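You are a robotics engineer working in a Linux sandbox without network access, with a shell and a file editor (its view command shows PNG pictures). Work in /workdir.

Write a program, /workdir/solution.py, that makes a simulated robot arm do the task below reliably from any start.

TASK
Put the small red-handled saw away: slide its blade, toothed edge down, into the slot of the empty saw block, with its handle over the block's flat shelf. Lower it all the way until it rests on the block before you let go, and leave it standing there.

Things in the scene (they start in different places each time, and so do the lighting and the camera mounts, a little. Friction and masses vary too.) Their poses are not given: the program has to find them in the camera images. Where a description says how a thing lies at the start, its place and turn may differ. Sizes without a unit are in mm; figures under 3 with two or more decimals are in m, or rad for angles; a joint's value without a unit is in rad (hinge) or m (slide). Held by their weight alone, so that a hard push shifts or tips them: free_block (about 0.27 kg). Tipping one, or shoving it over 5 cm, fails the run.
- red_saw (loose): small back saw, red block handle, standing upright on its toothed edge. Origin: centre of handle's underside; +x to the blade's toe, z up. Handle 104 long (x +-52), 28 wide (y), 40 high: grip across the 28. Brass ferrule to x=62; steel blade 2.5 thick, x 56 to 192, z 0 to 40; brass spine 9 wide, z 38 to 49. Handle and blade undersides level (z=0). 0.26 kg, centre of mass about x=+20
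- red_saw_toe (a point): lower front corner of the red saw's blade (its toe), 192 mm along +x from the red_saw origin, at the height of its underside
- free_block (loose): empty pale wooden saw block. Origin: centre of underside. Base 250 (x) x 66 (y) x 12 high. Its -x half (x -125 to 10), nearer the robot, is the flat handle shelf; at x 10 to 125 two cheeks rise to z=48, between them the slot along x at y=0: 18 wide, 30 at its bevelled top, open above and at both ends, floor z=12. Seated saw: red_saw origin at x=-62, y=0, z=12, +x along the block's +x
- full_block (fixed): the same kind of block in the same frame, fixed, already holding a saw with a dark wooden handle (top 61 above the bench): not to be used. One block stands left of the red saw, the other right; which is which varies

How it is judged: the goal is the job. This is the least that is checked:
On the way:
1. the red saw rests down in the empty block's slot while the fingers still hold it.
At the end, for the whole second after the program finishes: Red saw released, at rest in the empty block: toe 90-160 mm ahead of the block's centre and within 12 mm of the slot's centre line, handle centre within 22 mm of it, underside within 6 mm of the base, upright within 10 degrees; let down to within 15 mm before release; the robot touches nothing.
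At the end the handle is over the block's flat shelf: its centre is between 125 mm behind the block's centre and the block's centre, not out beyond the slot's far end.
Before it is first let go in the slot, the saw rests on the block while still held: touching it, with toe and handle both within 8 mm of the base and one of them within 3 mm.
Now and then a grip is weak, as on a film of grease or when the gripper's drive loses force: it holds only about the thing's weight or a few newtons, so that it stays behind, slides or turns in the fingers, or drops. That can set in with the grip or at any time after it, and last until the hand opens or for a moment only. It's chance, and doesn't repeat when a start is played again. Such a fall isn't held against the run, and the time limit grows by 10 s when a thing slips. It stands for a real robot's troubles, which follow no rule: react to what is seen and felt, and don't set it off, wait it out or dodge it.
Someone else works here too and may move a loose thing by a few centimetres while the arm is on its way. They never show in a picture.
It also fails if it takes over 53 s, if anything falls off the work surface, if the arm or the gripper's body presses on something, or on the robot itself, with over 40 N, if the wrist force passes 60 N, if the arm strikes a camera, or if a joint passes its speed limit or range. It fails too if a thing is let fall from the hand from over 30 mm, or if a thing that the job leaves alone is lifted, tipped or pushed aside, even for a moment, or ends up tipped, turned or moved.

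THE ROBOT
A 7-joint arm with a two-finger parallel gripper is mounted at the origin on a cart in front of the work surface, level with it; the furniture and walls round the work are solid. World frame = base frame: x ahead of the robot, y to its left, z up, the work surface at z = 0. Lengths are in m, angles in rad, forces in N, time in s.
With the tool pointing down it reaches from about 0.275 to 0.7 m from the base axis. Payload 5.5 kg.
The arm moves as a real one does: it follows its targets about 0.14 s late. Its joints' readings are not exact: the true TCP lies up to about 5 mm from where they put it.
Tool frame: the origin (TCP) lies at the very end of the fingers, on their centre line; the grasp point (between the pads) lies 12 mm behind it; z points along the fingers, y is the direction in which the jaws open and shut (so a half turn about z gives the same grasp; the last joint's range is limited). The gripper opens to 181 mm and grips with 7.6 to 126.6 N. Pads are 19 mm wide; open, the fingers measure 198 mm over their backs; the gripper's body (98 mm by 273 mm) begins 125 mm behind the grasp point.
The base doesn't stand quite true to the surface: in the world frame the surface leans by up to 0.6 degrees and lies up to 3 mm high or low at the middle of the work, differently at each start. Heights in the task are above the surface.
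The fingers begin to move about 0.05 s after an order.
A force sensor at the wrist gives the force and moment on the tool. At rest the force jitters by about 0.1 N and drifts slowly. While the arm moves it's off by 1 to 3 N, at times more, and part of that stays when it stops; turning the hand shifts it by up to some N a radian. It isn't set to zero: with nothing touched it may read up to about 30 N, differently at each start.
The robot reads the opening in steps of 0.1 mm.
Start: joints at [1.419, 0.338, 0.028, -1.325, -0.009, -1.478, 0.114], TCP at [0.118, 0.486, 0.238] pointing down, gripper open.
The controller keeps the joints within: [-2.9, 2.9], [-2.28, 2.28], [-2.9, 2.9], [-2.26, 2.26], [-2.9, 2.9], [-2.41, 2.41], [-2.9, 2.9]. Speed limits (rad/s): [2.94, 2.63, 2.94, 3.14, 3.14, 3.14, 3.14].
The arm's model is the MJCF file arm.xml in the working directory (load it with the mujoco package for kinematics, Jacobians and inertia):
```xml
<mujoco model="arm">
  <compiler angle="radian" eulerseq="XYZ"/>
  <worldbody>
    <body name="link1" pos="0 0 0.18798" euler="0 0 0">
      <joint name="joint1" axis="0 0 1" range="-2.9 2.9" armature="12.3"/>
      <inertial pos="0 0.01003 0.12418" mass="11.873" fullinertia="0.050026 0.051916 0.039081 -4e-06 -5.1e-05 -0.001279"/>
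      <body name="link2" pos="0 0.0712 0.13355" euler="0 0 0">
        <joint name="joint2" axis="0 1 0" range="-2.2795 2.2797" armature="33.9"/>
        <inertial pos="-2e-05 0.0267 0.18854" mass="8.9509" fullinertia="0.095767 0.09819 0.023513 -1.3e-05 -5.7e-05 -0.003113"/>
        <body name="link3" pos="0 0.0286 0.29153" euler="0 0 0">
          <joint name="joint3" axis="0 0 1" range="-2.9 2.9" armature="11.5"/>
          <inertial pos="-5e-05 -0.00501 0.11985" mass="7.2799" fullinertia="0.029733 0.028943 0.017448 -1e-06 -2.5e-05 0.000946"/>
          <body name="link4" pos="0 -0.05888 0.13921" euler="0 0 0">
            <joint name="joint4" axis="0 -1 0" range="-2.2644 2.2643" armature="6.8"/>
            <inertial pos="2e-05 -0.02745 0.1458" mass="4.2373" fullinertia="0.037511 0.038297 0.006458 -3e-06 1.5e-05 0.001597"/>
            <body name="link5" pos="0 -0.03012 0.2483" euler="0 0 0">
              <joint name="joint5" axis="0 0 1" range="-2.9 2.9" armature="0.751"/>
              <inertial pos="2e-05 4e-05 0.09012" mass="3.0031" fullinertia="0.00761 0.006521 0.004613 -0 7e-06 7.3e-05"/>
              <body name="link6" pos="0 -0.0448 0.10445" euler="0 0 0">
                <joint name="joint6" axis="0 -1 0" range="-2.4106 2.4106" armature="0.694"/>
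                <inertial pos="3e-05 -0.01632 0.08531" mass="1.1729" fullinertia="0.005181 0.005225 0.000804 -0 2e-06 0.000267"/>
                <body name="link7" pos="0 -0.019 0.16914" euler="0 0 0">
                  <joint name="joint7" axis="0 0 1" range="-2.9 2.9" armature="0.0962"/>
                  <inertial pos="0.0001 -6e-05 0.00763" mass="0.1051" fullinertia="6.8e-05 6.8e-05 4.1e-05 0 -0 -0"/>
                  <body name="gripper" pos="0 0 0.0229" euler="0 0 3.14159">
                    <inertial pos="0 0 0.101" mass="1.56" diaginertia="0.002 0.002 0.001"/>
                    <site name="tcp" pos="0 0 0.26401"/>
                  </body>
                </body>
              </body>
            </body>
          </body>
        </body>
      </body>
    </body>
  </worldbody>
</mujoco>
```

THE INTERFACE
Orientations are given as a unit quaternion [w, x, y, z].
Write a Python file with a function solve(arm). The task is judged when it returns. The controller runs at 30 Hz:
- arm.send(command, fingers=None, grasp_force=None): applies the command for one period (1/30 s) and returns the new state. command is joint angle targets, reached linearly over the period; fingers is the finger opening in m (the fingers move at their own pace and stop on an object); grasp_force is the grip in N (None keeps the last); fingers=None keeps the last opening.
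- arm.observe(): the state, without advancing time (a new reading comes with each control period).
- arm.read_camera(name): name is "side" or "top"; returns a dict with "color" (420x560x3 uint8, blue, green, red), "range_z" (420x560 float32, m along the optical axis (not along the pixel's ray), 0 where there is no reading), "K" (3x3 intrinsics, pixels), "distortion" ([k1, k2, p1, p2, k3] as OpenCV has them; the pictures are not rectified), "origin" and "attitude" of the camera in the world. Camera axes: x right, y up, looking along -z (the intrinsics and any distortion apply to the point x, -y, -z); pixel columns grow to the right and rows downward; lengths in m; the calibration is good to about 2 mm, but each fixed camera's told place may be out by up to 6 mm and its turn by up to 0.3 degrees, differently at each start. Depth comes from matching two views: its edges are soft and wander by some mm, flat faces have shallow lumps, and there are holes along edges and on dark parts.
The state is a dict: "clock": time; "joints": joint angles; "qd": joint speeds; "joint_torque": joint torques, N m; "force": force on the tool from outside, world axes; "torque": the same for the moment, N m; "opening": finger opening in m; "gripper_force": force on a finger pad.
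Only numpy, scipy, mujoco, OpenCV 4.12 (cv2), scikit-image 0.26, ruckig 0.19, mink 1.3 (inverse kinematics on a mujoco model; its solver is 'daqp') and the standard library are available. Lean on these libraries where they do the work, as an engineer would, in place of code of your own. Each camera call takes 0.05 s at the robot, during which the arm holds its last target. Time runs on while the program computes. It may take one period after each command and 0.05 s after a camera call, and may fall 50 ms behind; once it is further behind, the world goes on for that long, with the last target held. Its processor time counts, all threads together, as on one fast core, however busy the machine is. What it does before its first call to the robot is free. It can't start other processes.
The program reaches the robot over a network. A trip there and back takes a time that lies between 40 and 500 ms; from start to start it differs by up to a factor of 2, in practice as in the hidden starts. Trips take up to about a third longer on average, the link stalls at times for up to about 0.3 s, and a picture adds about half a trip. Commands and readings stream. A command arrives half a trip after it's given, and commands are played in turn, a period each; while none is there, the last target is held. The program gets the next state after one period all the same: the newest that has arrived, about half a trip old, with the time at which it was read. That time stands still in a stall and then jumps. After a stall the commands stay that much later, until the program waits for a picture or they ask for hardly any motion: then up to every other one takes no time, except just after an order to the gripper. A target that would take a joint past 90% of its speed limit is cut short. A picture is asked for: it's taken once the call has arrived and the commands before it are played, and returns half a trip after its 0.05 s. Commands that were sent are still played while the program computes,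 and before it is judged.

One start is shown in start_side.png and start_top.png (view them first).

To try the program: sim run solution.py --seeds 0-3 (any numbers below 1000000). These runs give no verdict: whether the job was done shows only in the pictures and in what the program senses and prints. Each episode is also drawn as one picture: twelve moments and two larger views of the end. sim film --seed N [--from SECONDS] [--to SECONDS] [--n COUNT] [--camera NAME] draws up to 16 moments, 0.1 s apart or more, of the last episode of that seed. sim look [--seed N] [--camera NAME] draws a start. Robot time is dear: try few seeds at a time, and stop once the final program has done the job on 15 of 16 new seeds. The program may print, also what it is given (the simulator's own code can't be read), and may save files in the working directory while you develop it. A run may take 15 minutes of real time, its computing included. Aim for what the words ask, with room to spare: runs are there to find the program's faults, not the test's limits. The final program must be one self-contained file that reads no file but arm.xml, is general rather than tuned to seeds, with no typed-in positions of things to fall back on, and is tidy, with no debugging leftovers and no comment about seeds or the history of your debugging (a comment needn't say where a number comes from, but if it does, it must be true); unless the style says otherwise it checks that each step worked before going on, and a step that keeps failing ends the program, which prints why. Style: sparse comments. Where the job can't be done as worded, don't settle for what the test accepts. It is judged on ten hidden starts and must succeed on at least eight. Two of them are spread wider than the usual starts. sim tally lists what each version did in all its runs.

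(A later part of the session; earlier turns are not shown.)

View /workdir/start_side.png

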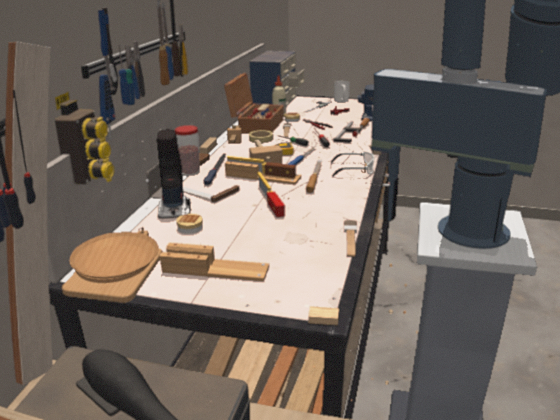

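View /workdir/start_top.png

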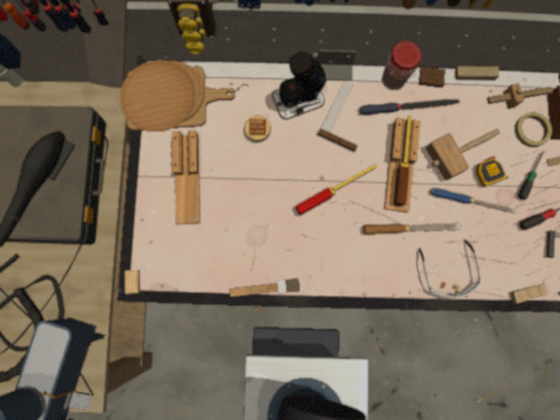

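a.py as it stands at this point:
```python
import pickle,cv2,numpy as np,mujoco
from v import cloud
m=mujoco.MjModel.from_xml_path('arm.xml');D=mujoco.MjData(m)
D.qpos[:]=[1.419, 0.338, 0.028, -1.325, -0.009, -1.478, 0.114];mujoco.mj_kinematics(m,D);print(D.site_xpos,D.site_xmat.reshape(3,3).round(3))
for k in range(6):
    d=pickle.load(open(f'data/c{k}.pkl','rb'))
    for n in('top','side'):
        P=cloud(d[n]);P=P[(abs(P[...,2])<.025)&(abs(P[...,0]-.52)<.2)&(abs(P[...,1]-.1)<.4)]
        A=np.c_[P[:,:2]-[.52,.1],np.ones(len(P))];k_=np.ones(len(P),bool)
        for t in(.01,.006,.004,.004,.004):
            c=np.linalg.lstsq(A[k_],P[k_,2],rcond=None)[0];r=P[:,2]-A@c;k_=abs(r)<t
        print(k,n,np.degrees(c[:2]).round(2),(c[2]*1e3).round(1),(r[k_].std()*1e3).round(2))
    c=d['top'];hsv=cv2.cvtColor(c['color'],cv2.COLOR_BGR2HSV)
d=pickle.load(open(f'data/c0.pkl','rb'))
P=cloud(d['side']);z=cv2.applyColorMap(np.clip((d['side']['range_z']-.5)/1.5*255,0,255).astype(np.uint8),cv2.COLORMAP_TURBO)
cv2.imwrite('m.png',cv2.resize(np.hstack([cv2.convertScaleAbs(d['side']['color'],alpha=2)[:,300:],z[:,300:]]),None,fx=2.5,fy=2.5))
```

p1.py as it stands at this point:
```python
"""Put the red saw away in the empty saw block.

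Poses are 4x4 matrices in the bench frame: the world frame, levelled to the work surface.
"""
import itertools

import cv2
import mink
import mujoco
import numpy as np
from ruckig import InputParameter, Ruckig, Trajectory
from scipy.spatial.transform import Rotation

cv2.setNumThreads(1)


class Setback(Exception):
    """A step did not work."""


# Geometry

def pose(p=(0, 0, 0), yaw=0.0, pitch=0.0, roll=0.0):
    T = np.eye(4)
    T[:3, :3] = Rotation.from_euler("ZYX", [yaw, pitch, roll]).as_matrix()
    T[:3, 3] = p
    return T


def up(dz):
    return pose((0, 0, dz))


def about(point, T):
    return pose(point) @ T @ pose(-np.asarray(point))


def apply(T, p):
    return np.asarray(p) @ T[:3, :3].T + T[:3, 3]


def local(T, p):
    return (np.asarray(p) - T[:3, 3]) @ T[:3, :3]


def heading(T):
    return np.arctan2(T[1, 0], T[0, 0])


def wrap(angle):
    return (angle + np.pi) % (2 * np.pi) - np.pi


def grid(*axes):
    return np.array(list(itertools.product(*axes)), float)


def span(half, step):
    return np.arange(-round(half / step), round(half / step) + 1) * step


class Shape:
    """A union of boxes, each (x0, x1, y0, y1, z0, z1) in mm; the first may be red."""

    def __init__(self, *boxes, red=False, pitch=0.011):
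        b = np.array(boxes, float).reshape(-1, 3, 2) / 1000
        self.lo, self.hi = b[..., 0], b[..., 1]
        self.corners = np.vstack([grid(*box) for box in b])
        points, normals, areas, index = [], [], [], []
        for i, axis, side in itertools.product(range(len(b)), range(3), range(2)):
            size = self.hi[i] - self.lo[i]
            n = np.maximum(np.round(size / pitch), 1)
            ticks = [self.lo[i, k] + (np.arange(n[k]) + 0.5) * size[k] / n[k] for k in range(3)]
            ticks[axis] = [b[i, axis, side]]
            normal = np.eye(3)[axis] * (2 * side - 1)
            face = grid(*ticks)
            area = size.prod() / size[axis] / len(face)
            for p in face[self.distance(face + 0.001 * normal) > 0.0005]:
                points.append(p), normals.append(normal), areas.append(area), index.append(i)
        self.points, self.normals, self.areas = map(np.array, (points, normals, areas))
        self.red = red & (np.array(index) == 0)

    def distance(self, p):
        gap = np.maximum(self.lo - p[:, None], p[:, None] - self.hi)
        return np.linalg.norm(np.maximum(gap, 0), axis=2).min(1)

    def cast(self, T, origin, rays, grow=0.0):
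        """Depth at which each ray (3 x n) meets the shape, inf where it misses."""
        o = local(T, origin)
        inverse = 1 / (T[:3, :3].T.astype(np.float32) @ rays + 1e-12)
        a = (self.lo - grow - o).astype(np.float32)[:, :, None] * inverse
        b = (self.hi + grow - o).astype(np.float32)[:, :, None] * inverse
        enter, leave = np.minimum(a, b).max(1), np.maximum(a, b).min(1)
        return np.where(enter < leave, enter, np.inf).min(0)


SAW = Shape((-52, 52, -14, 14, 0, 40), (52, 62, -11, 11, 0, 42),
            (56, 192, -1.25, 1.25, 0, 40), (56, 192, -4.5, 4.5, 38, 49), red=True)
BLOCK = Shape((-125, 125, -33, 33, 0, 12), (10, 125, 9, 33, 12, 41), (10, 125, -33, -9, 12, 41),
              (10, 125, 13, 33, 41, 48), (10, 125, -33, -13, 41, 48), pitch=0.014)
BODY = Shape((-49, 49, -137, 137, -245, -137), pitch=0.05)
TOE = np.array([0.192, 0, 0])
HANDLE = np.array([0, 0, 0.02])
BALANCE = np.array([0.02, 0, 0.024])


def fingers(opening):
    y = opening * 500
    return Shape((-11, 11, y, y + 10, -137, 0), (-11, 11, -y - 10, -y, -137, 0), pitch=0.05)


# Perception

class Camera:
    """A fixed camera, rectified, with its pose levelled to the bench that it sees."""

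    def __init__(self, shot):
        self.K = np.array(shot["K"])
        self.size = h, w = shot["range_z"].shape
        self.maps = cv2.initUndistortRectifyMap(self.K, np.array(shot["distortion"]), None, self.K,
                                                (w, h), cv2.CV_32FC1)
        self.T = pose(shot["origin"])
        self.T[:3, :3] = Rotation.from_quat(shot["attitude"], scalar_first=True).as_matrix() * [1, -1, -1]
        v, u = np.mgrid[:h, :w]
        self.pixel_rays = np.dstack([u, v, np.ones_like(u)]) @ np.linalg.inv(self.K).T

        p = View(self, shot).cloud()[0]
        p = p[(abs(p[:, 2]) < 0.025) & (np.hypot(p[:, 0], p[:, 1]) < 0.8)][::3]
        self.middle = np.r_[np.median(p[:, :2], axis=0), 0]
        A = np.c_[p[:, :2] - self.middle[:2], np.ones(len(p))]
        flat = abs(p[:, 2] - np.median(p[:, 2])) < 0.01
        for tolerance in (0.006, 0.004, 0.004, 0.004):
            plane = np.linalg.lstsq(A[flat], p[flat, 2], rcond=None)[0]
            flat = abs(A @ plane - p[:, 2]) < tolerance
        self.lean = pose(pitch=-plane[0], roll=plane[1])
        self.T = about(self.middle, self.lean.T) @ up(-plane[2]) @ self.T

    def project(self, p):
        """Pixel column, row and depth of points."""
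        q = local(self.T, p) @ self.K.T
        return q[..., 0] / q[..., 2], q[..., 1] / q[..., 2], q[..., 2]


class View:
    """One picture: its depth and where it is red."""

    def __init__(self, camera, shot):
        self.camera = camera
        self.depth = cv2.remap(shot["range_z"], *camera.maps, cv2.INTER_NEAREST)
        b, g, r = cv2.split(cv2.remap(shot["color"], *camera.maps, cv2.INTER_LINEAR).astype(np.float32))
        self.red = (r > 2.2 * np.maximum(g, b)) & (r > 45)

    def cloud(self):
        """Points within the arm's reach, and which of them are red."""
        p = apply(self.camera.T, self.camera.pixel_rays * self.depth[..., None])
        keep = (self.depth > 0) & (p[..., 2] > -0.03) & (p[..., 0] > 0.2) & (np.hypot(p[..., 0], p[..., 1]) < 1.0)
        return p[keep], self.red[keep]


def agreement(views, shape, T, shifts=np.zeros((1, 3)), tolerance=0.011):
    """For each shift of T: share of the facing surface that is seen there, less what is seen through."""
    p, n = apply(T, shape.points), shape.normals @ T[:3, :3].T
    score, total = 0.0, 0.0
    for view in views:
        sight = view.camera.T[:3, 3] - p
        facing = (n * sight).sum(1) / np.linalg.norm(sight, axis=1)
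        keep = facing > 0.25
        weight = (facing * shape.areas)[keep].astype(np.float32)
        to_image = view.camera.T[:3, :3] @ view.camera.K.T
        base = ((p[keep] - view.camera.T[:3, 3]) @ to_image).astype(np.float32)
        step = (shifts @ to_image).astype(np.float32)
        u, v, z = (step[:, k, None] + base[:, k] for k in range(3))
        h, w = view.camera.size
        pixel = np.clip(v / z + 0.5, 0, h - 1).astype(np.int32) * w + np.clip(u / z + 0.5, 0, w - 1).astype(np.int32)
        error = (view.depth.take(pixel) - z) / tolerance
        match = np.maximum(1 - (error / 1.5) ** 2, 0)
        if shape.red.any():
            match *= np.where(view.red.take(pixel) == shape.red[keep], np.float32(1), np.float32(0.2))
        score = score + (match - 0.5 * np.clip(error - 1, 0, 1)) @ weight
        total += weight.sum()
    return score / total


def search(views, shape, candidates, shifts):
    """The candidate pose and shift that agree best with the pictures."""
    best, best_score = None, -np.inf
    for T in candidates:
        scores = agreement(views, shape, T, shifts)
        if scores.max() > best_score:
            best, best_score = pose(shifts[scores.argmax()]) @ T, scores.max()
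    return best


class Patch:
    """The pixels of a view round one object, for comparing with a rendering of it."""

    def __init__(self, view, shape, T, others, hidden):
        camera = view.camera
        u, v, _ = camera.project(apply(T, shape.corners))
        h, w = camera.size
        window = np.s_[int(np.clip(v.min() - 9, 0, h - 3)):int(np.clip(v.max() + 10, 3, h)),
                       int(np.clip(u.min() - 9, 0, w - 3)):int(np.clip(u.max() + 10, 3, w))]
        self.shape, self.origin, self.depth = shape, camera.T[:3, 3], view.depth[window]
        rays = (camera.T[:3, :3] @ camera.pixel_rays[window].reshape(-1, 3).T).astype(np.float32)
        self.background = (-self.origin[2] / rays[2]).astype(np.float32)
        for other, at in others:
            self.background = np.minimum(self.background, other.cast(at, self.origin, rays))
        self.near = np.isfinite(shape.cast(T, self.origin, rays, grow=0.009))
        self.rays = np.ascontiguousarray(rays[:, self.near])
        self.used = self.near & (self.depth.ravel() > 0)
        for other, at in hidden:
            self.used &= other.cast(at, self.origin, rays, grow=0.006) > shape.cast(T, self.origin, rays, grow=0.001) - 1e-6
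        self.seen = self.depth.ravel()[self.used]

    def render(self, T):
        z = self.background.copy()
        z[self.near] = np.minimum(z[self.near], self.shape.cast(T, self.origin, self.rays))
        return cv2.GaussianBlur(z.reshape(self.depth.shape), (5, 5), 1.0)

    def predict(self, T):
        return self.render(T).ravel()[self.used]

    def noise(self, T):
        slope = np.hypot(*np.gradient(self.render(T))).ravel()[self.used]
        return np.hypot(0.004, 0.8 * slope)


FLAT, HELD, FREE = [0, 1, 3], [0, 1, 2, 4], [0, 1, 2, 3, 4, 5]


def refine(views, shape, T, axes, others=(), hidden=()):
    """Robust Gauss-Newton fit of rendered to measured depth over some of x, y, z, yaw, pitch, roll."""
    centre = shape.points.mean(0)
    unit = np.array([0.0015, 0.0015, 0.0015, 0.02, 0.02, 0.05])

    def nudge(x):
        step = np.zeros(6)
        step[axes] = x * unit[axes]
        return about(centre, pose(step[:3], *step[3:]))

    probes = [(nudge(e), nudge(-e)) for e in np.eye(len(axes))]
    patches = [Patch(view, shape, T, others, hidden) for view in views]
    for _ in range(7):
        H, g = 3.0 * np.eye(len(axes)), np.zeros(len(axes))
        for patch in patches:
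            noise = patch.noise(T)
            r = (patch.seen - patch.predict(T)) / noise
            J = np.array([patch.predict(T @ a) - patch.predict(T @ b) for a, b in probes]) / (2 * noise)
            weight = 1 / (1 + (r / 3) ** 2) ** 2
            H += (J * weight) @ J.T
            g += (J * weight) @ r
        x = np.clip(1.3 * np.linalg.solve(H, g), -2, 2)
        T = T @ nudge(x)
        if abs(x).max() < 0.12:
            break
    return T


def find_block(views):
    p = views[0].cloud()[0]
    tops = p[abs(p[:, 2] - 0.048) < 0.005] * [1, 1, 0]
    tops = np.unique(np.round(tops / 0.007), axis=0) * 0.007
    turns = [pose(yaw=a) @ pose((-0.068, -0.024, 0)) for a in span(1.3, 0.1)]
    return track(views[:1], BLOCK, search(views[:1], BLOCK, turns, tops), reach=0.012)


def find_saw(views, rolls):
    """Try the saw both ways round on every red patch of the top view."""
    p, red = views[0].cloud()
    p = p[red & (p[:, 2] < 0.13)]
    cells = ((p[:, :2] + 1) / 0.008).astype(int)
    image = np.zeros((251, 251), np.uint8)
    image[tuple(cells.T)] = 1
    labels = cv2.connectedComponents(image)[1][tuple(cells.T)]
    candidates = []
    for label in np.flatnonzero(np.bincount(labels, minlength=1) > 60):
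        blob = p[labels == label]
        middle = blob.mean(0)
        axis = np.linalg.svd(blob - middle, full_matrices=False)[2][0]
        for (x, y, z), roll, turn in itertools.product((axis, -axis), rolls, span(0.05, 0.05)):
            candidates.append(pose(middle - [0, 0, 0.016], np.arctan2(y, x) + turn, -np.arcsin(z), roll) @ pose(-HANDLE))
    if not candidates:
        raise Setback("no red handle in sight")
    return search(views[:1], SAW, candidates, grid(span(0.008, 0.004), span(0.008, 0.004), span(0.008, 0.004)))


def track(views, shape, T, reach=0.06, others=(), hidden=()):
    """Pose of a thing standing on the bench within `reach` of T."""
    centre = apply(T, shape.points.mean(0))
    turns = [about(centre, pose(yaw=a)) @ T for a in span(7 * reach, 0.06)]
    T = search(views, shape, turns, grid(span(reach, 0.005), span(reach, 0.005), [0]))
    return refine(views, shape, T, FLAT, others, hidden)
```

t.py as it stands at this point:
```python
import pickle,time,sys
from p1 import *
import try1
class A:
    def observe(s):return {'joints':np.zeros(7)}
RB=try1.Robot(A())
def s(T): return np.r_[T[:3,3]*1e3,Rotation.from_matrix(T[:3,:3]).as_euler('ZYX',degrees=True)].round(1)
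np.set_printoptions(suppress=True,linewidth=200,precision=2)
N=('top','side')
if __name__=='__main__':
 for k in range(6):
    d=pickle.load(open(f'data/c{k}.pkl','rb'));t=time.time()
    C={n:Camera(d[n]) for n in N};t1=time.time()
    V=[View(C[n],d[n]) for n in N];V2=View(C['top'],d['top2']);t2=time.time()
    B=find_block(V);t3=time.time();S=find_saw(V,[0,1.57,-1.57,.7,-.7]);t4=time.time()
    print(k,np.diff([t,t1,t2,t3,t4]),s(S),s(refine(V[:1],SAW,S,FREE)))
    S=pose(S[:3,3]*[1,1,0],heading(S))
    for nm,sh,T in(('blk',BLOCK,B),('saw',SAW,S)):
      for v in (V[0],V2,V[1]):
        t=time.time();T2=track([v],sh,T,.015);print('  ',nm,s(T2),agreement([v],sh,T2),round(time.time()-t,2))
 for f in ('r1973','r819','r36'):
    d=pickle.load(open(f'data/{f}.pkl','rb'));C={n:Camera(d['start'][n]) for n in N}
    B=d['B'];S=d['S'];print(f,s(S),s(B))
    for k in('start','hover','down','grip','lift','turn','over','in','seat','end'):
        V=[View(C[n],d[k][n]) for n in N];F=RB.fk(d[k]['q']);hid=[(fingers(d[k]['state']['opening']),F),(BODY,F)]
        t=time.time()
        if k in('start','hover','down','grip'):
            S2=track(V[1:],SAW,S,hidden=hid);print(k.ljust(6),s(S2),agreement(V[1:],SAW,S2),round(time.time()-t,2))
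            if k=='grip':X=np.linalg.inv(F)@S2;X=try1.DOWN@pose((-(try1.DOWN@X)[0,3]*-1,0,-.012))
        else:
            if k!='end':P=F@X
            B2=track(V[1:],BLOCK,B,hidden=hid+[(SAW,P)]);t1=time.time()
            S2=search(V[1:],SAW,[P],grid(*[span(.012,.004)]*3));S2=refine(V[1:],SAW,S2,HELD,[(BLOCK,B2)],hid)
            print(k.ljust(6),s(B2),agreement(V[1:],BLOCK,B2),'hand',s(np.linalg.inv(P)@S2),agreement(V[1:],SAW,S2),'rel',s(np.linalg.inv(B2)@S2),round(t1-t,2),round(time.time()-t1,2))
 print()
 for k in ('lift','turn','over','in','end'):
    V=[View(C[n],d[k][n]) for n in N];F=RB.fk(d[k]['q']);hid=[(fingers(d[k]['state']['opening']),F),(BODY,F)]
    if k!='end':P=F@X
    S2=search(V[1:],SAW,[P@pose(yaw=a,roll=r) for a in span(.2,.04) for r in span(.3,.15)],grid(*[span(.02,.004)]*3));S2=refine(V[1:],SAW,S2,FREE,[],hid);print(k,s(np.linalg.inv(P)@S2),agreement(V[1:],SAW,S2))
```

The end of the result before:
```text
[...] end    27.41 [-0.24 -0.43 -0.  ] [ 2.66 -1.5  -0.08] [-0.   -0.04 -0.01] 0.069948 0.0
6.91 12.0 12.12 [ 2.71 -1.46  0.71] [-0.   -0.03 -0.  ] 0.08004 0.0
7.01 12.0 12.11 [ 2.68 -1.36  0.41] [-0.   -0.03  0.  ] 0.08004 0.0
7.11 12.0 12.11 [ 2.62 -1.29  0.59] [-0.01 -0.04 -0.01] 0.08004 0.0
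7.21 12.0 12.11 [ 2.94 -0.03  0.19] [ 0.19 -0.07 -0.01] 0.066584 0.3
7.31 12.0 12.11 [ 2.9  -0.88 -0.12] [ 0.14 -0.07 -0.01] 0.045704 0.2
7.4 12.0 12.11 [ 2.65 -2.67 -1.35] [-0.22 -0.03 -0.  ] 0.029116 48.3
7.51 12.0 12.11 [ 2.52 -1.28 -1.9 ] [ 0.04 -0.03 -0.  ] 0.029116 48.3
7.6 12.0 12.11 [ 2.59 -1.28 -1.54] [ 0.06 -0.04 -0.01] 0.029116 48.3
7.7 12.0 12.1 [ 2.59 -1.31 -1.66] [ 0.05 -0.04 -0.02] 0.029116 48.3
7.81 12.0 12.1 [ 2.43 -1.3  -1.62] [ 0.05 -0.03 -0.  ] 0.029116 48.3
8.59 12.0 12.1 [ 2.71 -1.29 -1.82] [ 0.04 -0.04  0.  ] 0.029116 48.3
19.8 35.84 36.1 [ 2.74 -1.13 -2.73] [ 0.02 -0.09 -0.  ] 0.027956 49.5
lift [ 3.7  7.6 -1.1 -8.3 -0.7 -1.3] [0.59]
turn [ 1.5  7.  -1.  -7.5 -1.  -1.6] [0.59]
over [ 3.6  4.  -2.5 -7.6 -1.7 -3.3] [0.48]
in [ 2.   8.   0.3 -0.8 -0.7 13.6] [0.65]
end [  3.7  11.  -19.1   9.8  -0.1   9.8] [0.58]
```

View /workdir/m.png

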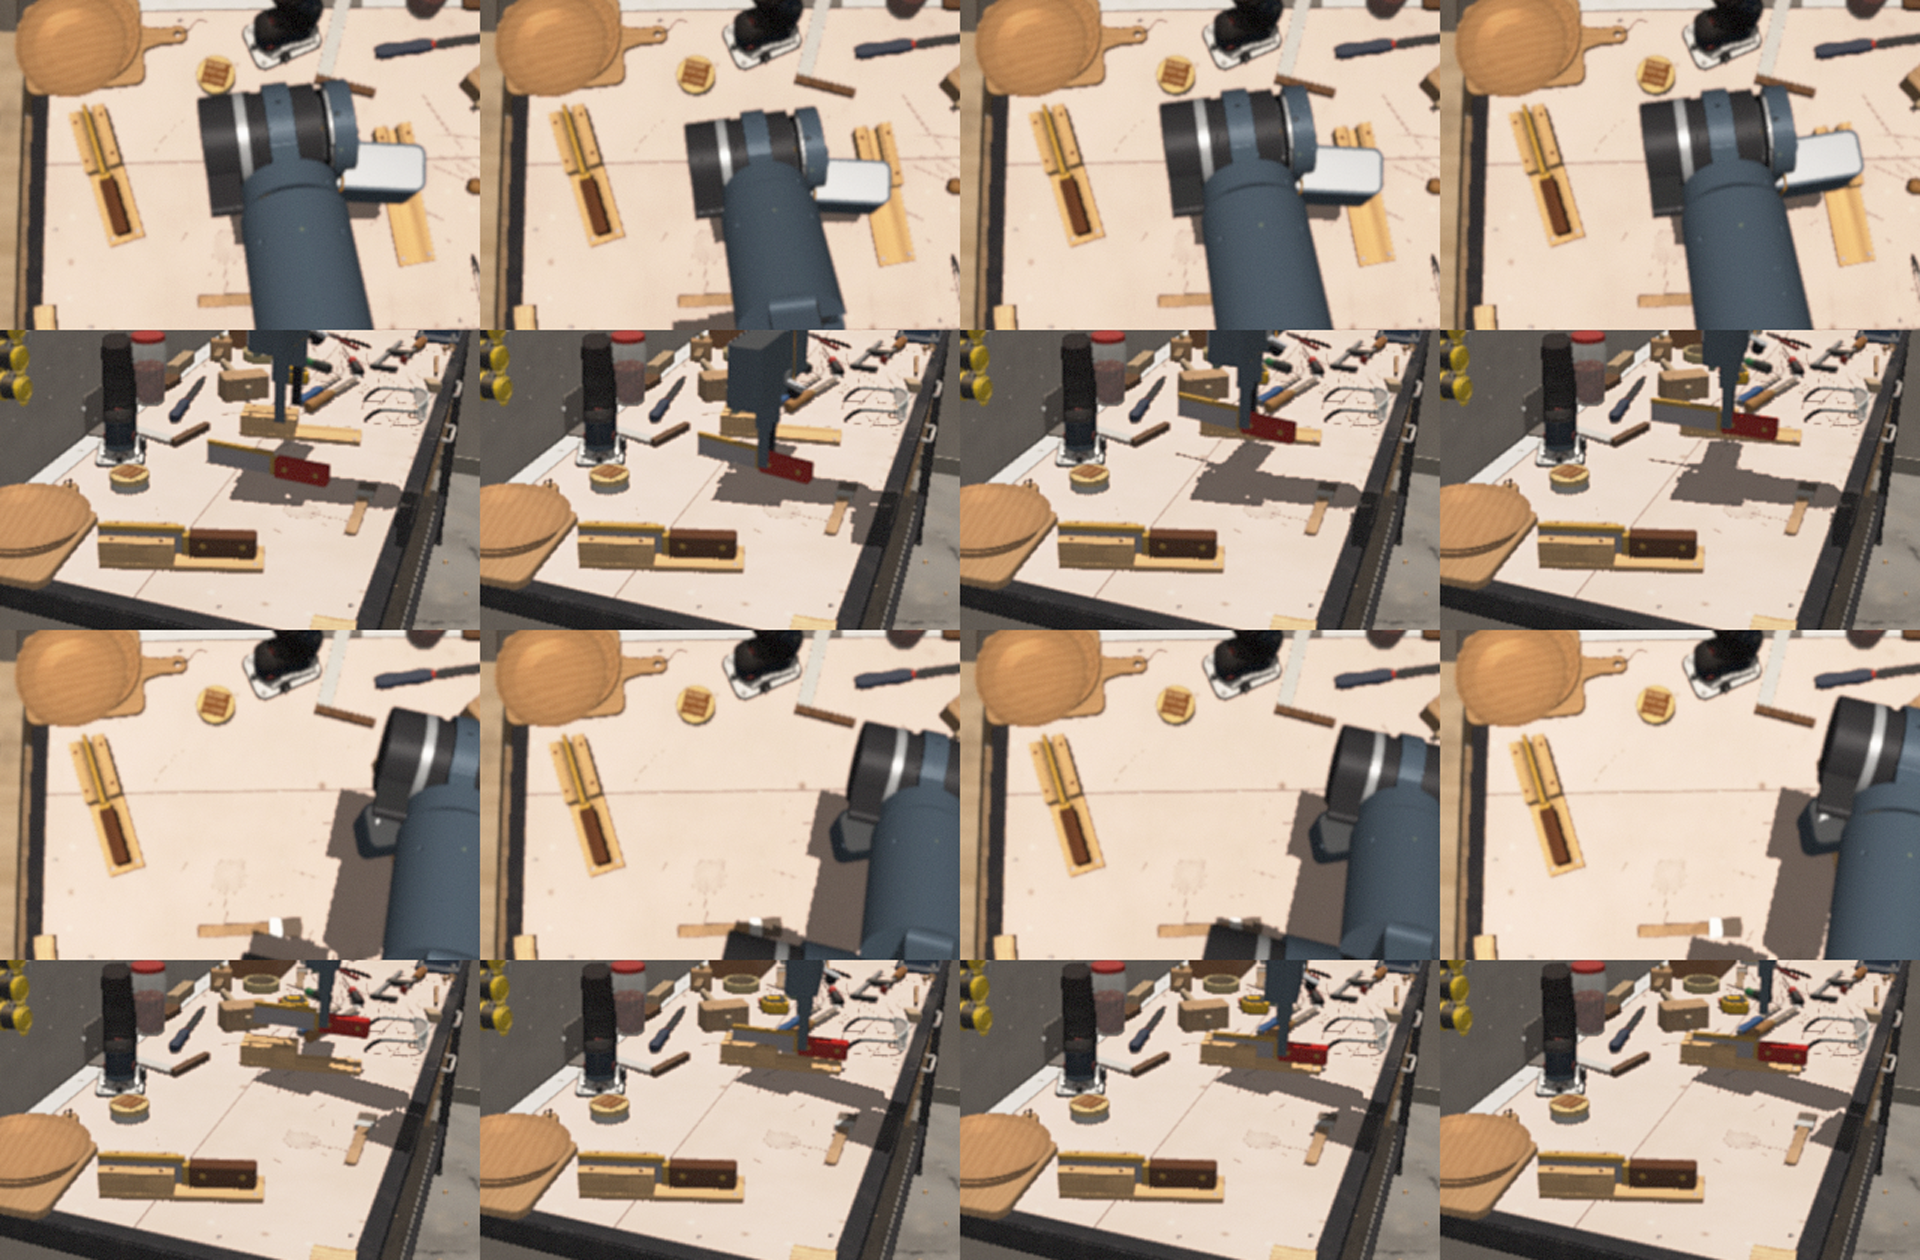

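```bash
cd /workdir; python - <<'E'
s=open('p1.py').read()
s=s.replace('''FLAT, HELD, FREE = [0, 1, 3], [0, 1, 2, 4], [0, 1, 2, 3, 4, 5]
''','''FLAT, LEVEL, HELD, FREE = [0, 1, 3], [0, 1, 2, 3], [0, 1, 2, 3, 4], [0, 1, 2, 3, 4, 5]
''')
s=s.replace('''        self.used = self.near & (self.depth.ravel() > 0)
        for other, at in hidden:
            self.used &= other.cast(at, self.origin, rays, grow=0.006) > shape.cast(T, self.origin, rays, grow=0.001) - 1e-6
        self.seen = self.depth.ravel()[self.used]
''','''        front = np.minimum(shape.cast(T, self.origin, rays, grow=0.001), self.background)
        self.used = self.near & (self.depth.ravel() > np.minimum(front, shape.cast(T, self.origin, rays, 0.009)) - 0.05)
        for other, at in hidden:
            self.used &= other.cast(at, self.origin, rays, grow=0.006) > front
        self.seen = self.depth.ravel()[self.used]
''')
s=s.replace('''        return np.hypot(0.004, 0.8 * slope)
''','''        return np.hypot(0.004, 0.8 * slope)

    def support(self, T):
        """Weighted counts of the object's pixels: those that match, and all."""
        inside = self.shape.cast(T, self.origin, self.rays) < self.background[self.near]
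        noise = self.noise(T)
        weight = inside[self.used[self.near]] * (0.004 / noise) ** 2
        return np.array([weight @ (abs(self.seen - self.predict(T)) < 2.5 * noise), weight.sum()])
''')
s=s.replace('''    """Robust Gauss-Newton fit of rendered to measured depth over some of x, y, z, yaw, pitch, roll."""''','''    """Fit rendered to measured depth over some of x, y, z, yaw, pitch, roll.

    Returns the pose and the share of the object's visible pixels that match it.
    """''')
s=s.replace('''            break
    return T
''','''            break
    matched, total = sum(patch.support(T) for patch in patches)
    return T, matched / max(total, 40)
''')
open('p1.py','w').write(s)
E
cat > p2.py <<'E'


# Motion

PERIOD = 1 / 30
DOWN = pose(roll=np.pi)
JOINT_SPEED = 0.7 * np.array([2.94, 2.63, 2.94, 3.14, 3.14, 3.14, 3.14])


def swing_twist(T):
    """Split a tool pose into its tilt from pointing down (a rotation vector) and its heading."""
    axis = np.cross([0, 0, -1], T[:3, 2])
    swing = axis / np.sinc(np.arccos(np.clip(-T[2, 2], -1, 1)) / np.pi)
    return swing, heading(Rotation.from_rotvec(-swing).as_matrix() @ T[:3, :3])


def tool_pose(p, swing, twist):
    T = pose(p, twist) @ DOWN
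    T[:3, :3] = Rotation.from_rotvec(swing).as_matrix() @ T[:3, :3]
    return T


def limit_tilt(T, limit, pivot):
    """T, turned about a point until it tilts by no more than the limit."""
    swing = swing_twist(T)[0]
    angle = np.linalg.norm(swing)
    back = np.eye(4)
    if angle > limit:
        back[:3, :3] = Rotation.from_rotvec(swing * (limit / angle - 1)).as_matrix()
    return about(pivot, back) @ T


def bearing(T):
    return np.arctan2(T[1, 3], T[0, 3])


def wrist_angle(T):
    """About where the last joint stands for a tool pose."""
    return wrap(bearing(T) - swing_twist(T)[1])


def timing(duration, ramp=0.3):
    """Progress from 0 to 1, one value a period, for a path that takes `duration` at full speed."""
    plan, trajectory = InputParameter(1), Trajectory(1)
    plan.target_position = [max(duration, 1e-3)]
    plan.max_velocity, plan.max_acceleration, plan.max_jerk = [1.0], [1 / ramp], [2 / ramp ** 2]
    Ruckig(1).calculate(plan, trajectory)
    times = np.linspace(0, trajectory.duration, int(trajectory.duration / PERIOD) + 2)[1:]
    return [trajectory.at_time(t)[0][0] / plan.target_position[0] for t in times]


class Robot:
    def __init__(self, arm):
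        model = mujoco.MjModel.from_xml_path("arm.xml")
        self.kinematics = mink.Configuration(model)
        self.reach = mink.FrameTask("tcp", "site", position_cost=1.0, orientation_cost=0.5, lm_damping=0.01)
        self.elbow = mink.PostureTask(model, cost=[0, 0, 0.05, 0, 0, 0, 0])
        self.elbow.set_target(np.zeros(7))
        self.limits = [mink.ConfigurationLimit(model, min_distance_from_limits=0.03)]
        self.arm = arm
        self.state = arm.observe()
        self.q = np.array(self.state["joints"])
        self.bench = np.eye(4)

    def tool(self, q=None):
        self.kinematics.update(self.q if q is None else q)
        return np.linalg.solve(self.bench, self.kinematics.get_transform_frame_to_world("tcp", "site").as_matrix())

    def solve(self, T, q):
        self.kinematics.update(q)
        self.reach.set_target(mink.SE3.from_matrix(self.bench @ T))
        for _ in range(12):
            step = mink.solve_ik(self.kinematics, [self.reach, self.elbow], 1.0, "daqp", 1e-6, limits=self.limits)
            self.kinematics.integrate_inplace(step, 1.0)
            if abs(self.reach.compute_error(self.kinematics)).max() < 1e-4:
                return self.kinematics.q.copy()
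        raise Setback("the arm cannot reach there")

    def path(self, goal, q, count=None):
        """Joint angles along a straight tool path, turning the way that the last joint allows."""
        start = self.tool(q)
        (swing0, twist0), (swing1, twist1) = swing_twist(start), swing_twist(goal)
        turn = q[6] + bearing(goal) - bearing(start)
        turn -= wrap(turn - (twist1 - twist0))
        distance = np.linalg.norm(goal[:3, 3] - start[:3, 3])
        angle = np.hypot(turn, np.linalg.norm(swing1 - swing0))
        joints = [q]
        for u in np.linspace(0, 1, int(max(distance / 0.015, angle / 0.06)) + 2)[1:]:
            T = tool_pose(start[:3, 3] + u * (goal - start)[:3, 3], swing0 + u * (swing1 - swing0), twist0 + u * turn)
            joints.append(self.solve(T, joints[-1]))
        return np.array(joints), distance, angle

    def send(self, q=None, **gripper):
        if q is not None:
            self.q = q
        self.state = self.arm.send(self.q, **gripper)

    def hold(self, seconds, **gripper):
        for _ in range(round(seconds / PERIOD)):
            self.send(**gripper)

    def move(self, goal, speed=0.35, turn_speed=1.4, watch=None, **gripper):
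        joints, distance, angle = self.path(goal, self.q)
        steps = len(joints) - 1
        duration = max(distance / speed, angle / turn_speed, (abs(np.diff(joints, axis=0)) / JOINT_SPEED).max() * steps)
        for u in timing(duration):
            self.send(np.array([np.interp(u * steps, np.arange(steps + 1), column) for column in joints.T]), **gripper)
            if watch:
                watch()

    def rise_to(self, z, **how):
        T = self.tool()
        if T[2, 3] < z - 0.002:
            self.move(up(z - T[2, 3]) @ T, **how)

    def work_fingers(self, opening, force=None):
        """Order an opening and wait until the fingers have moved and stopped."""
        began = self.state["clock"]
        seen = [(began, self.state["opening"])]
        while self.state["clock"] < began + 2.5:
            self.send(fingers=opening, grasp_force=force)
            now, gap = self.state["clock"], self.state["opening"]
            seen.append((now, gap))
            earlier = [g for t, g in seen if t < now - 0.12]
            moved = abs(gap - seen[0][1]) > 0.002
            if abs(gap - opening) < 0.002 or moved and earlier and abs(gap - earlier[-1]) < 0.0003:
                break
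        return self.state["opening"]

    def settle(self):
        """Wait until the readings show the arm at its target, and return the force at rest."""
        for _ in range(40):
            if np.linalg.norm((self.tool(self.state["joints"]) - self.tool())[:3, 3]) < 0.0008:
                break
            self.send()
        forces = []
        for _ in range(4):
            self.send()
            forces.append(self.state["force"])
        return np.median(forces, axis=0)

    def touch_down(self, travel, watch=None, force=4.0):
        """Creep down until something pushes back; returns whether it did.

        The target never leads the last reading by much, so a late reading cannot mean a hard push.
        """
        rest = self.settle()[2]
        start = self.tool()
        depth, deadline = 0.0, self.state["clock"] + 2 + travel / 0.003
        while self.state["clock"] < deadline:
            reached = start[2, 3] - self.tool(self.state["joints"])[2, 3]
            if self.state["force"][2] - rest > force:
                self.send(self.solve(up(-min(depth, reached + 0.0004)) @ start, self.q))
                return True
            if reached > travel - 0.0008:
                break
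            depth = max(depth, min(depth + 0.007 * PERIOD, reached + 0.0022, travel))
            self.send(self.solve(up(-depth) @ start, self.q))
            if watch:
                watch()
        return False


# The job

CAMERAS = ("top", "side")
GRASP = pose((0.02, 0, 0.012)) @ DOWN
FLIP = pose(yaw=np.pi)
SEAT = pose((-0.066, 0, 0.012))
FIRM, GENTLE = 50.0, 18.0
HOVER = 0.078
TRUSTED = 0.6


class Job:
    def __init__(self, arm):
        self.arm, self.robot = arm, Robot(arm)
        self.park = self.robot.tool()
        shots = [arm.read_camera(name) for name in CAMERAS]
        self.cameras = top, side = [Camera(shot) for shot in shots]
        lean = np.eye(4)
        lean[:3, :3] = Rotation.from_matrix([top.lean[:3, :3], side.lean[:3, :3]]).mean().as_matrix()
        self.robot.bench = about(top.middle, lean)
        self.views = [View(camera, shot) for camera, shot in zip(self.cameras, shots)]
        self.grip = None
        self.find_things()

    def find_things(self):
        """Find block and saw, bring the two cameras to agree on them, and note all else as obstacles."""
        self.block, fit = find_block(self.views)
        if fit < TRUSTED:
            raise Setback("no empty saw block in sight")
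        saw = find_saw(self.views, [0])
        self.saw, fit = track(self.views[:1], SAW, pose(saw[:3, 3] * [1, 1, 0], heading(saw)), 0.012)
        if fit < TRUSTED:
            raise Setback("no red saw in sight")
        offsets = []
        for shape, T in ((BLOCK, self.block), (SAW, self.saw)):
            other, fit = track(self.views[1:], shape, T, 0.02)
            if fit > TRUSTED:
                offsets.append(apply(other - T, shape.points.mean(0)))
        half = np.mean(offsets, axis=0) / 2 if offsets else np.zeros(3)
        self.cameras[0].T[:3, 3] += half
        self.cameras[1].T[:3, 3] -= half
        self.block, self.saw = pose(half) @ self.block, pose(half) @ self.saw
        self.clear_place = self.saw

        p = self.views[0].cloud()[0]
        p = p[(p[:, 2] > 0.009) & (p[:, 2] < 0.3) & (p[:, 0] > 0.28)][::2]
        for shape, T in ((BLOCK, self.block), (SAW, self.saw)):
            p = p[shape.distance(local(T, p)) > 0.012]
        self.clutter = p

    def look(self):
        self.robot.hold(0.17)
        self.views = [View(camera, self.arm.read_camera(name)) for camera, name in zip(self.cameras, CAMERAS)]
        self.robot.send()

    def hand(self):
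        tool = self.robot.tool()
        return [(fingers(self.robot.state["opening"]), tool), (BODY, tool)]

    def obstacles(self, centre, radius):
        p = np.vstack([self.clutter, apply(self.block, BLOCK.points)])
        return p[np.linalg.norm(p[:, :2] - centre[:2], axis=1) < radius]

    def clearance(self, shape, T):
        """Distance from a shape to the nearest obstacle, up to 15 mm."""
        p = self.obstacles(T[:3, 3], 0.3)
        return shape.distance(local(T, p)).min(initial=0.015)

    def see_block(self, saw=None):
        """Follow the block, which may have been moved; returns whether it was seen."""
        hidden = self.hand() + ([] if saw is None else [(SAW, saw)])
        for reach in (0.005, 0.07):
            block, fit = track(self.views, BLOCK, self.block, reach, hidden=hidden)
            if fit > (0.85 if reach < 0.01 else TRUSTED):
                self.block = block
                return True
        return False

    def see_saw(self, T, axes):
        """Fit the saw close to where it is expected."""
        T = search(self.views, SAW, [T], grid(*[span(0.008, 0.004)] * 3))
        return refine(self.views, SAW, T, axes, [(BLOCK, self.block)], self.hand())

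    def see_held_saw(self):
        """Measure how the saw lies in the hand; returns whether it has slipped."""
        self.check_hold()
        tool = self.robot.tool()
        expected = tool @ self.grip
        pivot = local(expected, apply(tool, [0, 0, -0.012]))
        turns = [expected @ about(pivot, pose(pitch=a)) for a in span(1.5, 0.075)]
        shifts = grid(span(0.016, 0.004), span(0.012, 0.004), np.arange(-0.028, 0.01, 0.004))
        rough = search(self.views, SAW, turns, shifts @ pose(yaw=heading(expected))[:3, :3].T)
        saw, fit = max((self.see_saw(T, HELD) for T in (expected, rough)), key=lambda found: found[1])
        if fit < TRUSTED:
            raise Setback("the saw is not seen in the hand")
        change = np.linalg.solve(expected, saw)
        pitch, sink = np.arctan2(-change[2, 0], change[0, 0]), (pivot - apply(change, pivot))[2]
        if abs(pitch) < 0.045:
            saw = saw @ about(SAW.points.mean(0), pose(pitch=-pitch))
        self.saw, self.grip = saw, np.linalg.solve(tool, saw)
        return abs(pitch) > 0.09 or sink > 0.008

    def check_hold(self):
        if self.robot.state["opening"] < 0.022:
            self.saw, self.grip = self.robot.tool(self.robot.state["joints"]) @ self.grip, None
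            raise Setback("the saw slipped out of the fingers")

    def seated(self, saw):
        relative = np.linalg.solve(self.block, saw)
        heel, toe = apply(relative, [np.zeros(3), TOE])
        return (0.1 < toe[0] < 0.15 and abs(toe[1]) < 0.012 and abs(heel[1]) < 0.016
                and max(abs(heel[2] - 0.012), abs(toe[2] - 0.012)) < 0.007)

    def choose_grasp(self):
        """Tool pose on the handle, the same in the saw's frame, and an opening that clears the neighbours."""
        goal = self.block @ SEAT
        flip = min((np.eye(4), FLIP), key=lambda f: max(abs(wrist_angle(T @ GRASP @ f)) for T in (self.saw, goal)))
        best = None
        for along, opening in itertools.product((0, -0.015, 0.015, -0.035), (0.08, 0.066, 0.054)):
            grasp = pose((along, 0, 0)) @ GRASP @ flip
            tool = limit_tilt(self.saw @ grasp, 0.4, apply(self.saw, BALANCE))
            room = min(self.clearance(fingers(opening), up(0.004) @ tool), 0.009)
            if best is None or room > best[0] + 0.001:
                best = room, tool, grasp, opening
        return best[1:]

    def pick(self):
        robot = self.robot
        for _ in range(4):
            tool, grasp, opening = self.choose_grasp()
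            top = apply(self.saw, SAW.corners)[:, 2].max()
            robot.rise_to(HOVER)
            robot.move(up(max(HOVER, top + 0.02) - tool[2, 3]) @ tool, fingers=opening)
            self.look()
            before = self.saw
            self.follow_saw()
            if np.linalg.norm((self.saw - before)[:3, 3]) < 0.006:
                break
        else:
            raise Setback("the saw does not stay put")
        tool, grasp, opening = self.choose_grasp()
        robot.move(up(robot.tool()[2, 3] - tool[2, 3]) @ tool, fingers=opening)
        robot.move(tool, speed=0.12)
        robot.hold(0.1)
        for _ in range(2):
            gap = robot.work_fingers(0.0, FIRM)
            if 0.025 < gap < 0.0286 and robot.state["gripper_force"] > FIRM / 2:
                break
            robot.work_fingers(0.045)
        else:
            gap = robot.work_fingers(0.0, FIRM)
        if not 0.025 < gap < 0.04:
            raise Setback(f"the fingers closed to {gap * 1000:.0f} mm, not on the handle")
        self.grip = np.linalg.inv(grasp)

    def follow_saw(self):
        """Update the pose of the loose saw, which may have been moved."""
        if abs(self.saw[2, 3]) < 1e-6:
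            saw, fit = track(self.views, SAW, self.saw, 0.06, [(BLOCK, self.block)], self.hand())
        else:
            saw, fit = self.see_saw(self.saw, HELD)
        if fit < TRUSTED:
            raise Setback("lost sight of the saw")
        self.saw = saw

    def tool_for(self, goal):
        """Tool pose that brings the held saw to the goal, its lowest point at the goal's height."""
        tool = limit_tilt(goal @ np.linalg.inv(self.grip), 0.35, apply(goal, BALANCE))
        return up(goal[2, 3] - apply(tool @ self.grip, SAW.corners)[:, 2].min()) @ tool

    def travel_height(self, goal):
        """Height of the saw's underside that clears all on its way to the goal."""
        start, height = self.robot.tool() @ self.grip, 0.05
        turn = wrap(heading(goal) - heading(start))
        for u in np.linspace(0, 1, 12):
            T = pose((start + u * (goal - start))[:3, 3] * [1, 1, 0], heading(start) + u * turn)
            p = local(T, self.obstacles(T[:3, 3], 0.23))
            height = p[(p[:, 0] > -0.075) & (abs(p[:, 1]) < 0.03), 2].max(initial=height)
        return height + 0.016

    def lift(self, height):
        lowest = apply(self.robot.tool() @ self.grip, SAW.corners)[:, 2].min()
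        self.robot.rise_to(self.robot.tool()[2, 3] + height - lowest, speed=0.15, watch=self.check_hold)

    def carry(self, goal):
        height = self.travel_height(goal)
        self.lift(height)
        self.robot.move(up(height - goal[2, 3]) @ self.tool_for(goal), 0.22, 1.2, self.check_hold)

    def set_down(self, goal):
        """Lower the saw with a gentle grip, which lets it turn and lie flat; returns whether it touched."""
        self.robot.move(up(0.008) @ self.tool_for(goal), 0.06, watch=self.check_hold, grasp_force=GENTLE)
        return self.robot.touch_down(0.018, self.check_hold)

    def let_go(self):
        self.saw, self.grip = self.robot.tool() @ self.grip, None
        if self.robot.work_fingers(self.robot.state["opening"] + 0.026, FIRM) < 0.04:
            raise Setback("the fingers did not open")
        self.robot.rise_to(self.robot.tool()[2, 3] + 0.07, speed=0.15)

    def line_up(self):
        """Bring the blade over the slot, as the cameras see the two."""
        for _ in range(4):
            self.carry(self.block @ SEAT)
            self.look()
            self.see_held_saw()
            if not self.see_block(self.saw):
                raise Setback("lost sight of the block")
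            error = apply(np.linalg.solve(self.block @ SEAT, self.saw), [np.zeros(3), TOE]) - [np.zeros(3), TOE]
            if abs(error[:, 1]).max() < 0.012 and abs(error[0, 0]) < 0.015:
                return self.carry(self.block @ SEAT)
        raise Setback("the blade does not line up with the slot")

    def insert(self):
        for _ in range(3):
            self.line_up()
            touched = self.set_down(self.block @ SEAT)
            self.look()
            self.see_held_saw()
            self.see_block(self.saw)
            if touched and self.seated(self.saw):
                return
            print("The saw does not rest in the slot yet.")
            self.robot.send(grasp_force=FIRM)
        raise Setback("the saw does not go down into the slot")

    def put_back(self):
        """Stand the held saw on the bench where it was."""
        self.carry(self.clear_place)
        self.set_down(self.clear_place)
        self.let_go()
        self.saw = self.clear_place

    def attempt(self):
        self.pick()
        self.lift(self.travel_height(self.block @ SEAT))
        self.look()
        if self.see_held_saw():
            raise Setback("the saw slips in the fingers")
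        self.see_block(self.saw)
        self.insert()
        self.let_go()
        self.look()
        self.saw, fit = self.see_saw(self.saw, HELD)
        if fit < TRUSTED or not self.seated(self.saw):
            raise Setback("the saw did not stay seated")

    def recover(self):
        """Empty the hand and find the saw again."""
        if self.grip is not None:
            return self.put_back()
        if self.robot.tool()[2, 3] < HOVER:
            self.robot.work_fingers(max(self.robot.state["opening"], 0.055))
        self.robot.rise_to(0.13)
        self.robot.move(self.park, speed=0.5, turn_speed=1.8, fingers=0.08)
        self.look()
        saw = find_saw(self.views, span(np.pi / 2, np.pi / 8))
        self.see_block(saw)
        saw, fit = refine(self.views, SAW, saw, FREE, [(BLOCK, self.block)])
        if fit < TRUSTED:
            raise Setback("the saw is nowhere to be seen")
        if saw[2, 2] > 0.98 and abs(apply(saw, BALANCE)[2] - BALANCE[2]) < 0.005:
            saw = pose(saw[:3, 3] * [1, 1, 0], heading(saw))
        self.saw = saw
        if saw[2, 2] < 0.6:
            raise Setback("the saw lies on its side")


def solve(arm):
    try:
        job = Job(arm)
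    except Setback as why:
        print(f"Giving up: {why}.")
        return
    for attempt in range(5):
        try:
            if attempt:
                job.recover()
            job.attempt()
            print("The saw stands in the block.")
            return
        except Setback as why:
            print(f"Setback: {why}.")
    print("Giving up after five tries.")
E
cat > dbg.py <<'E'


import pickle as _pk, os as _os
_solve = solve
def _s(T): return np.r_[T[:3,3]*1e3,Rotation.from_matrix(T[:3,:3]).as_euler('ZYX',degrees=True)].round(1)
np.set_printoptions(suppress=True,linewidth=200,precision=2)
_REC={'shots':[],'log':[],'ev':[]}
class _Arm:
    def __init__(s,a): s.a=a;s.t=0;s.q=None
    def observe(s): return s.a.observe()
    def send(s,q,**k):
        r=s.a.send(q,**k);s.t=r['clock'];s.q=q;_REC['log'].append((q,k,r));return r
    def read_camera(s,n):
        r=s.a.read_camera(n);_REC['shots'].append((n,s.t,s.q,r));return r
def _wrap(name):
    f=getattr(Job,name)
    def g(self,*a,**k):
        _F.clear()
        r=f(self,*a,**k);st=self.robot.state
        print(f"{st['clock']:5.1f} {name}={r} fits",np.array(_F),'rel',_s(np.linalg.solve(self.block,self.saw)) if name in('see_held_saw','see_block','see_saw') else _s(self.saw),'blk',_s(self.block)[[0,1,3]],
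              'grip',None if self.grip is None else _s(np.linalg.inv(self.grip))[:5],f"op {st['opening']*1e3:.1f} gf {st['gripper_force']:.0f} fz {st['force'][2]:.1f}")
        return r
    setattr(Job,name,g)
_F=[];_ref=refine
def refine(*a,**k):
    r=_ref(*a,**k);_F.append(r[1]);return r
for _n in ('find_things','follow_saw','pick','see_held_saw','see_block','set_down','attempt','recover','stand_up'):
    if hasattr(Job,_n): _wrap(_n)
def solve(arm):
    try: _solve(_Arm(arm))
    finally:
        n=f"data/d{int(abs(_REC['shots'][0][3]['origin'][1])*1e6)}.pkl";_pk.dump(_REC,open(n,'wb'));print(n)
E
cat > t2.py <<'E'
import pickle,time
from solution import *
def s(T): return np.r_[T[:3,3]*1e3,Rotation.from_matrix(T[:3,:3]).as_euler('ZYX',degrees=True)].round(1)
np.set_printoptions(suppress=True,linewidth=200,precision=2)
class A:
    def observe(s):return s.d['state']
    def read_camera(s,n):return s.d[n]
    def send(s,q,**k):return s.d['state']
for f in ('r1973','r819','r36'):
    d=pickle.load(open(f'data/{f}.pkl','rb'));a=A();a.d=d['start'];t=time.time();J=Job(a);print(f,time.time()-t,s(J.saw),s(J.block),len(J.clutter))
    t=time.time();tool,g,o=J.choose_grasp();t1=time.time();p=J.robot.path(up(.06)@tool,J.robot.q);print(s(tool),o,t1-t,time.time()-t1,p[0][-1],p[1:])
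    for k in('hover','lift','turn','over','in','seat'):
        a.d=d[k];J.robot.q=d[k]['q'];J.look();t=time.time()
        if k=='hover':J.follow_saw();print(s(J.saw),time.time()-t);J.grip=np.linalg.inv(J.robot.tool(d['grip']['q']))@J.saw;J.grip=np.linalg.inv(pose((np.linalg.inv(J.grip)[0,3],0,.012))@DOWN)
        else:
            r=J.see_held_saw();t1=time.time();b=J.see_block(J.saw);print(k,r,s(np.linalg.inv(J.grip)),J.see_saw(J.saw,HELD)[1],b,track(J.views,BLOCK,J.block,.005,hidden=J.hand()+[(SAW,J.saw)])[1],s(np.linalg.solve(J.block,J.saw)),J.seated(J.saw),round(t1-t,2),J.travel_height(J.block@SEAT))
    print('wrong',[round(refine(J.views,SAW,pose(x)@J.saw,HELD,[(BLOCK,J.block)],J.hand())[1],2) for x in([.05,0,0],[0,.03,0],[0,0,.03],[0,.1,-.012])],[round(refine(J.views,BLOCK,pose(x)@J.block,FLAT,hidden=J.hand()+[(SAW,J.saw)])[1],2) for x in([.03,0,0],[0,.02,0],[-.02,0,0],[0,.1,0])])
E
cat p1.py p2.py > solution.py; python t2.py
```

```text
r1973 0.23615455627441406 [443.3 192.4   0.  -79.4   0.    0. ] [585.6 -76.6   0.   19.3   0.    0. ] 16091
[447.  172.7  12.  -79.4   0.  180. ] 0.08 0.023558855056762695 0.01921987533569336 [ 0.47  0.43 -0.   -1.69  0.01 -1.03  1.86] (np.float64(0.4837000294214586), np.float64(2.7177009885036414))
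[444.2 192.4   0.  -79.7   0.    0. ] 0.029417991638183594
lift False [  14.4   -0.4   11.1    1.    -0.  -179.9] 0.9988587 True 0.998055 [-46.4 300.6  80.4 -98.6  -0.1   0.5] False 0.1 0.066
turn False [  10.8   -0.9   11.5    0.2   -0.  -179.9] 0.98726076 True 0.9938877 [-58.8 287.3  79.9   0.1  -0.6  -0.3] False 0.13 0.066
over False [  11.4   -2.    11.6    1.1   -0.  -179.9] 0.9828111 True 0.9886783 [-56.1   6.7  74.9   0.1  -0.6  -0.3] False 0.13 0.066
in False [  11.2    0.6   13.3    1.5   -0.  -179.9] 0.97510296 True 0.98714614 [-56.2   4.6  23.2  -0.5  -0.6  -0.3] False 0.11 0.066
seat False [   6.9   -0.1   11.     1.2   -0.  -179.9] 0.9842453 True 0.98742324 [-51.8   5.7  11.5  -0.4  -0.6  -0.3] True 0.12 0.066
wrong [np.float32(0.55), np.float32(0.92), np.float32(0.79), np.float32(0.2)] [np.float32(0.91), np.float32(0.99), np.float32(0.98), np.float32(0.12)]
r819 0.22193312644958496 [605.4  81.8   0.  105.8   0.    0. ] [523.5 362.9  -0.   -2.9   0.    0. ] 14663
[600.  101.1  12.  105.8   0.  180. ] 0.08 0.025642871856689453 0.017849445343017578 [ 0.25  0.69  0.   -1.24  0.01 -1.2  -1.6 ] (np.float64(0.6380891682201925), np.float64(0.5144802946466498))
[620.3  75.1   0.  105.2   0.    0. ] 0.030128955841064453
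lift False [  36.2   10.2   10.8    1.2    0.  -180. ] 0.97960824 True 0.9988468 [ 112.4 -288.6   79.6  108.1    0.5    0.4] False 0.06 0.066
turn False [  25.    -4.5    9.1    0.6    0.  -180. ] 0.9740791 True 0.99450856 [  66.9 -252.5   81.    -0.2    0.2   -0.6] False 0.09 0.066
over False [ 25.   -6.6   8.7   1.1   0.  180. ] 0.981828 True 0.9995937 [-72.5   6.2  73.3  -0.3   0.2  -0.6] False 0.08 0.066
in False [ 25.5  -6.3  10.5   0.5   0.  180. ] 0.9732548 True 0.9994639 [-72.7   5.4  21.4   0.4   0.2  -0.6] False 0.09 0.066
seat False [ 23.6  -6.8  11.    0.7   0.  180. ] 0.9902339 True 0.9969408 [-70.4   5.7   9.8   0.3   0.2  -0.6] True 0.09 0.066
wrong [np.float32(0.81), np.float32(0.91), np.float32(0.85), np.float32(0.35)] [np.float32(0.96), np.float32(1.0), np.float32(0.98), np.float32(0.12)]
r36 0.1467139720916748 [507.3   7.5   0.   -4.    0.    0. ] [ 550.9 -178.7    0.     9.5    0.     0. ] 15631
[527.2   6.1  12.   -4.    0.  180. ] 0.08 0.01549077033996582 0.0072290897369384766 [ 0.11  0.51 -0.   -1.56 -0.   -1.06  0.19] (np.float64(0.6512534118056139), np.float64(1.4025070139526246))
[494.8  29.9   0.   -4.9   0.    0. ] 0.02863454818725586
lift False [  36.9    0.9   11.2    8.2   -0.  -180. ] 0.9955982 True 0.99618727 [-26.6 194.   80.8 -20.5   0.5  -0. ] False 0.09 0.066
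turn False [  39.9    1.3   10.8    7.6   -0.  -180. ] 0.9849152 True 0.9973802 [-32.1 185.4  81.3  -8.    0.5   0.1] False 0.1 0.066
over False [  37.3    2.9   11.3    7.6   -0.  -180. ] 0.9688383 True 0.9857531 [-82.1  -4.9  74.7  -7.4   0.5   0.1] False 0.09 0.066
in False [  38.7    2.5    9.9    2.1   -0.  -179.9] 0.98257214 True 0.989294 [-84.7  -4.8  26.1  -0.4   0.5   0. ] False 0.08 0.066
seat False [  37.1    2.1    9.7    2.3   -0.  -179.9] 0.98385036 True 0.99045074 [-82.2  -5.9  11.8  -0.    0.5   0. ] True 0.08 0.066
wrong [np.float32(0.85), np.float32(0.86), np.float32(0.74), np.float32(0.2)] [np.float32(0.95), np.float32(0.99), np.float32(0.98), np.float32(0.14)]
```

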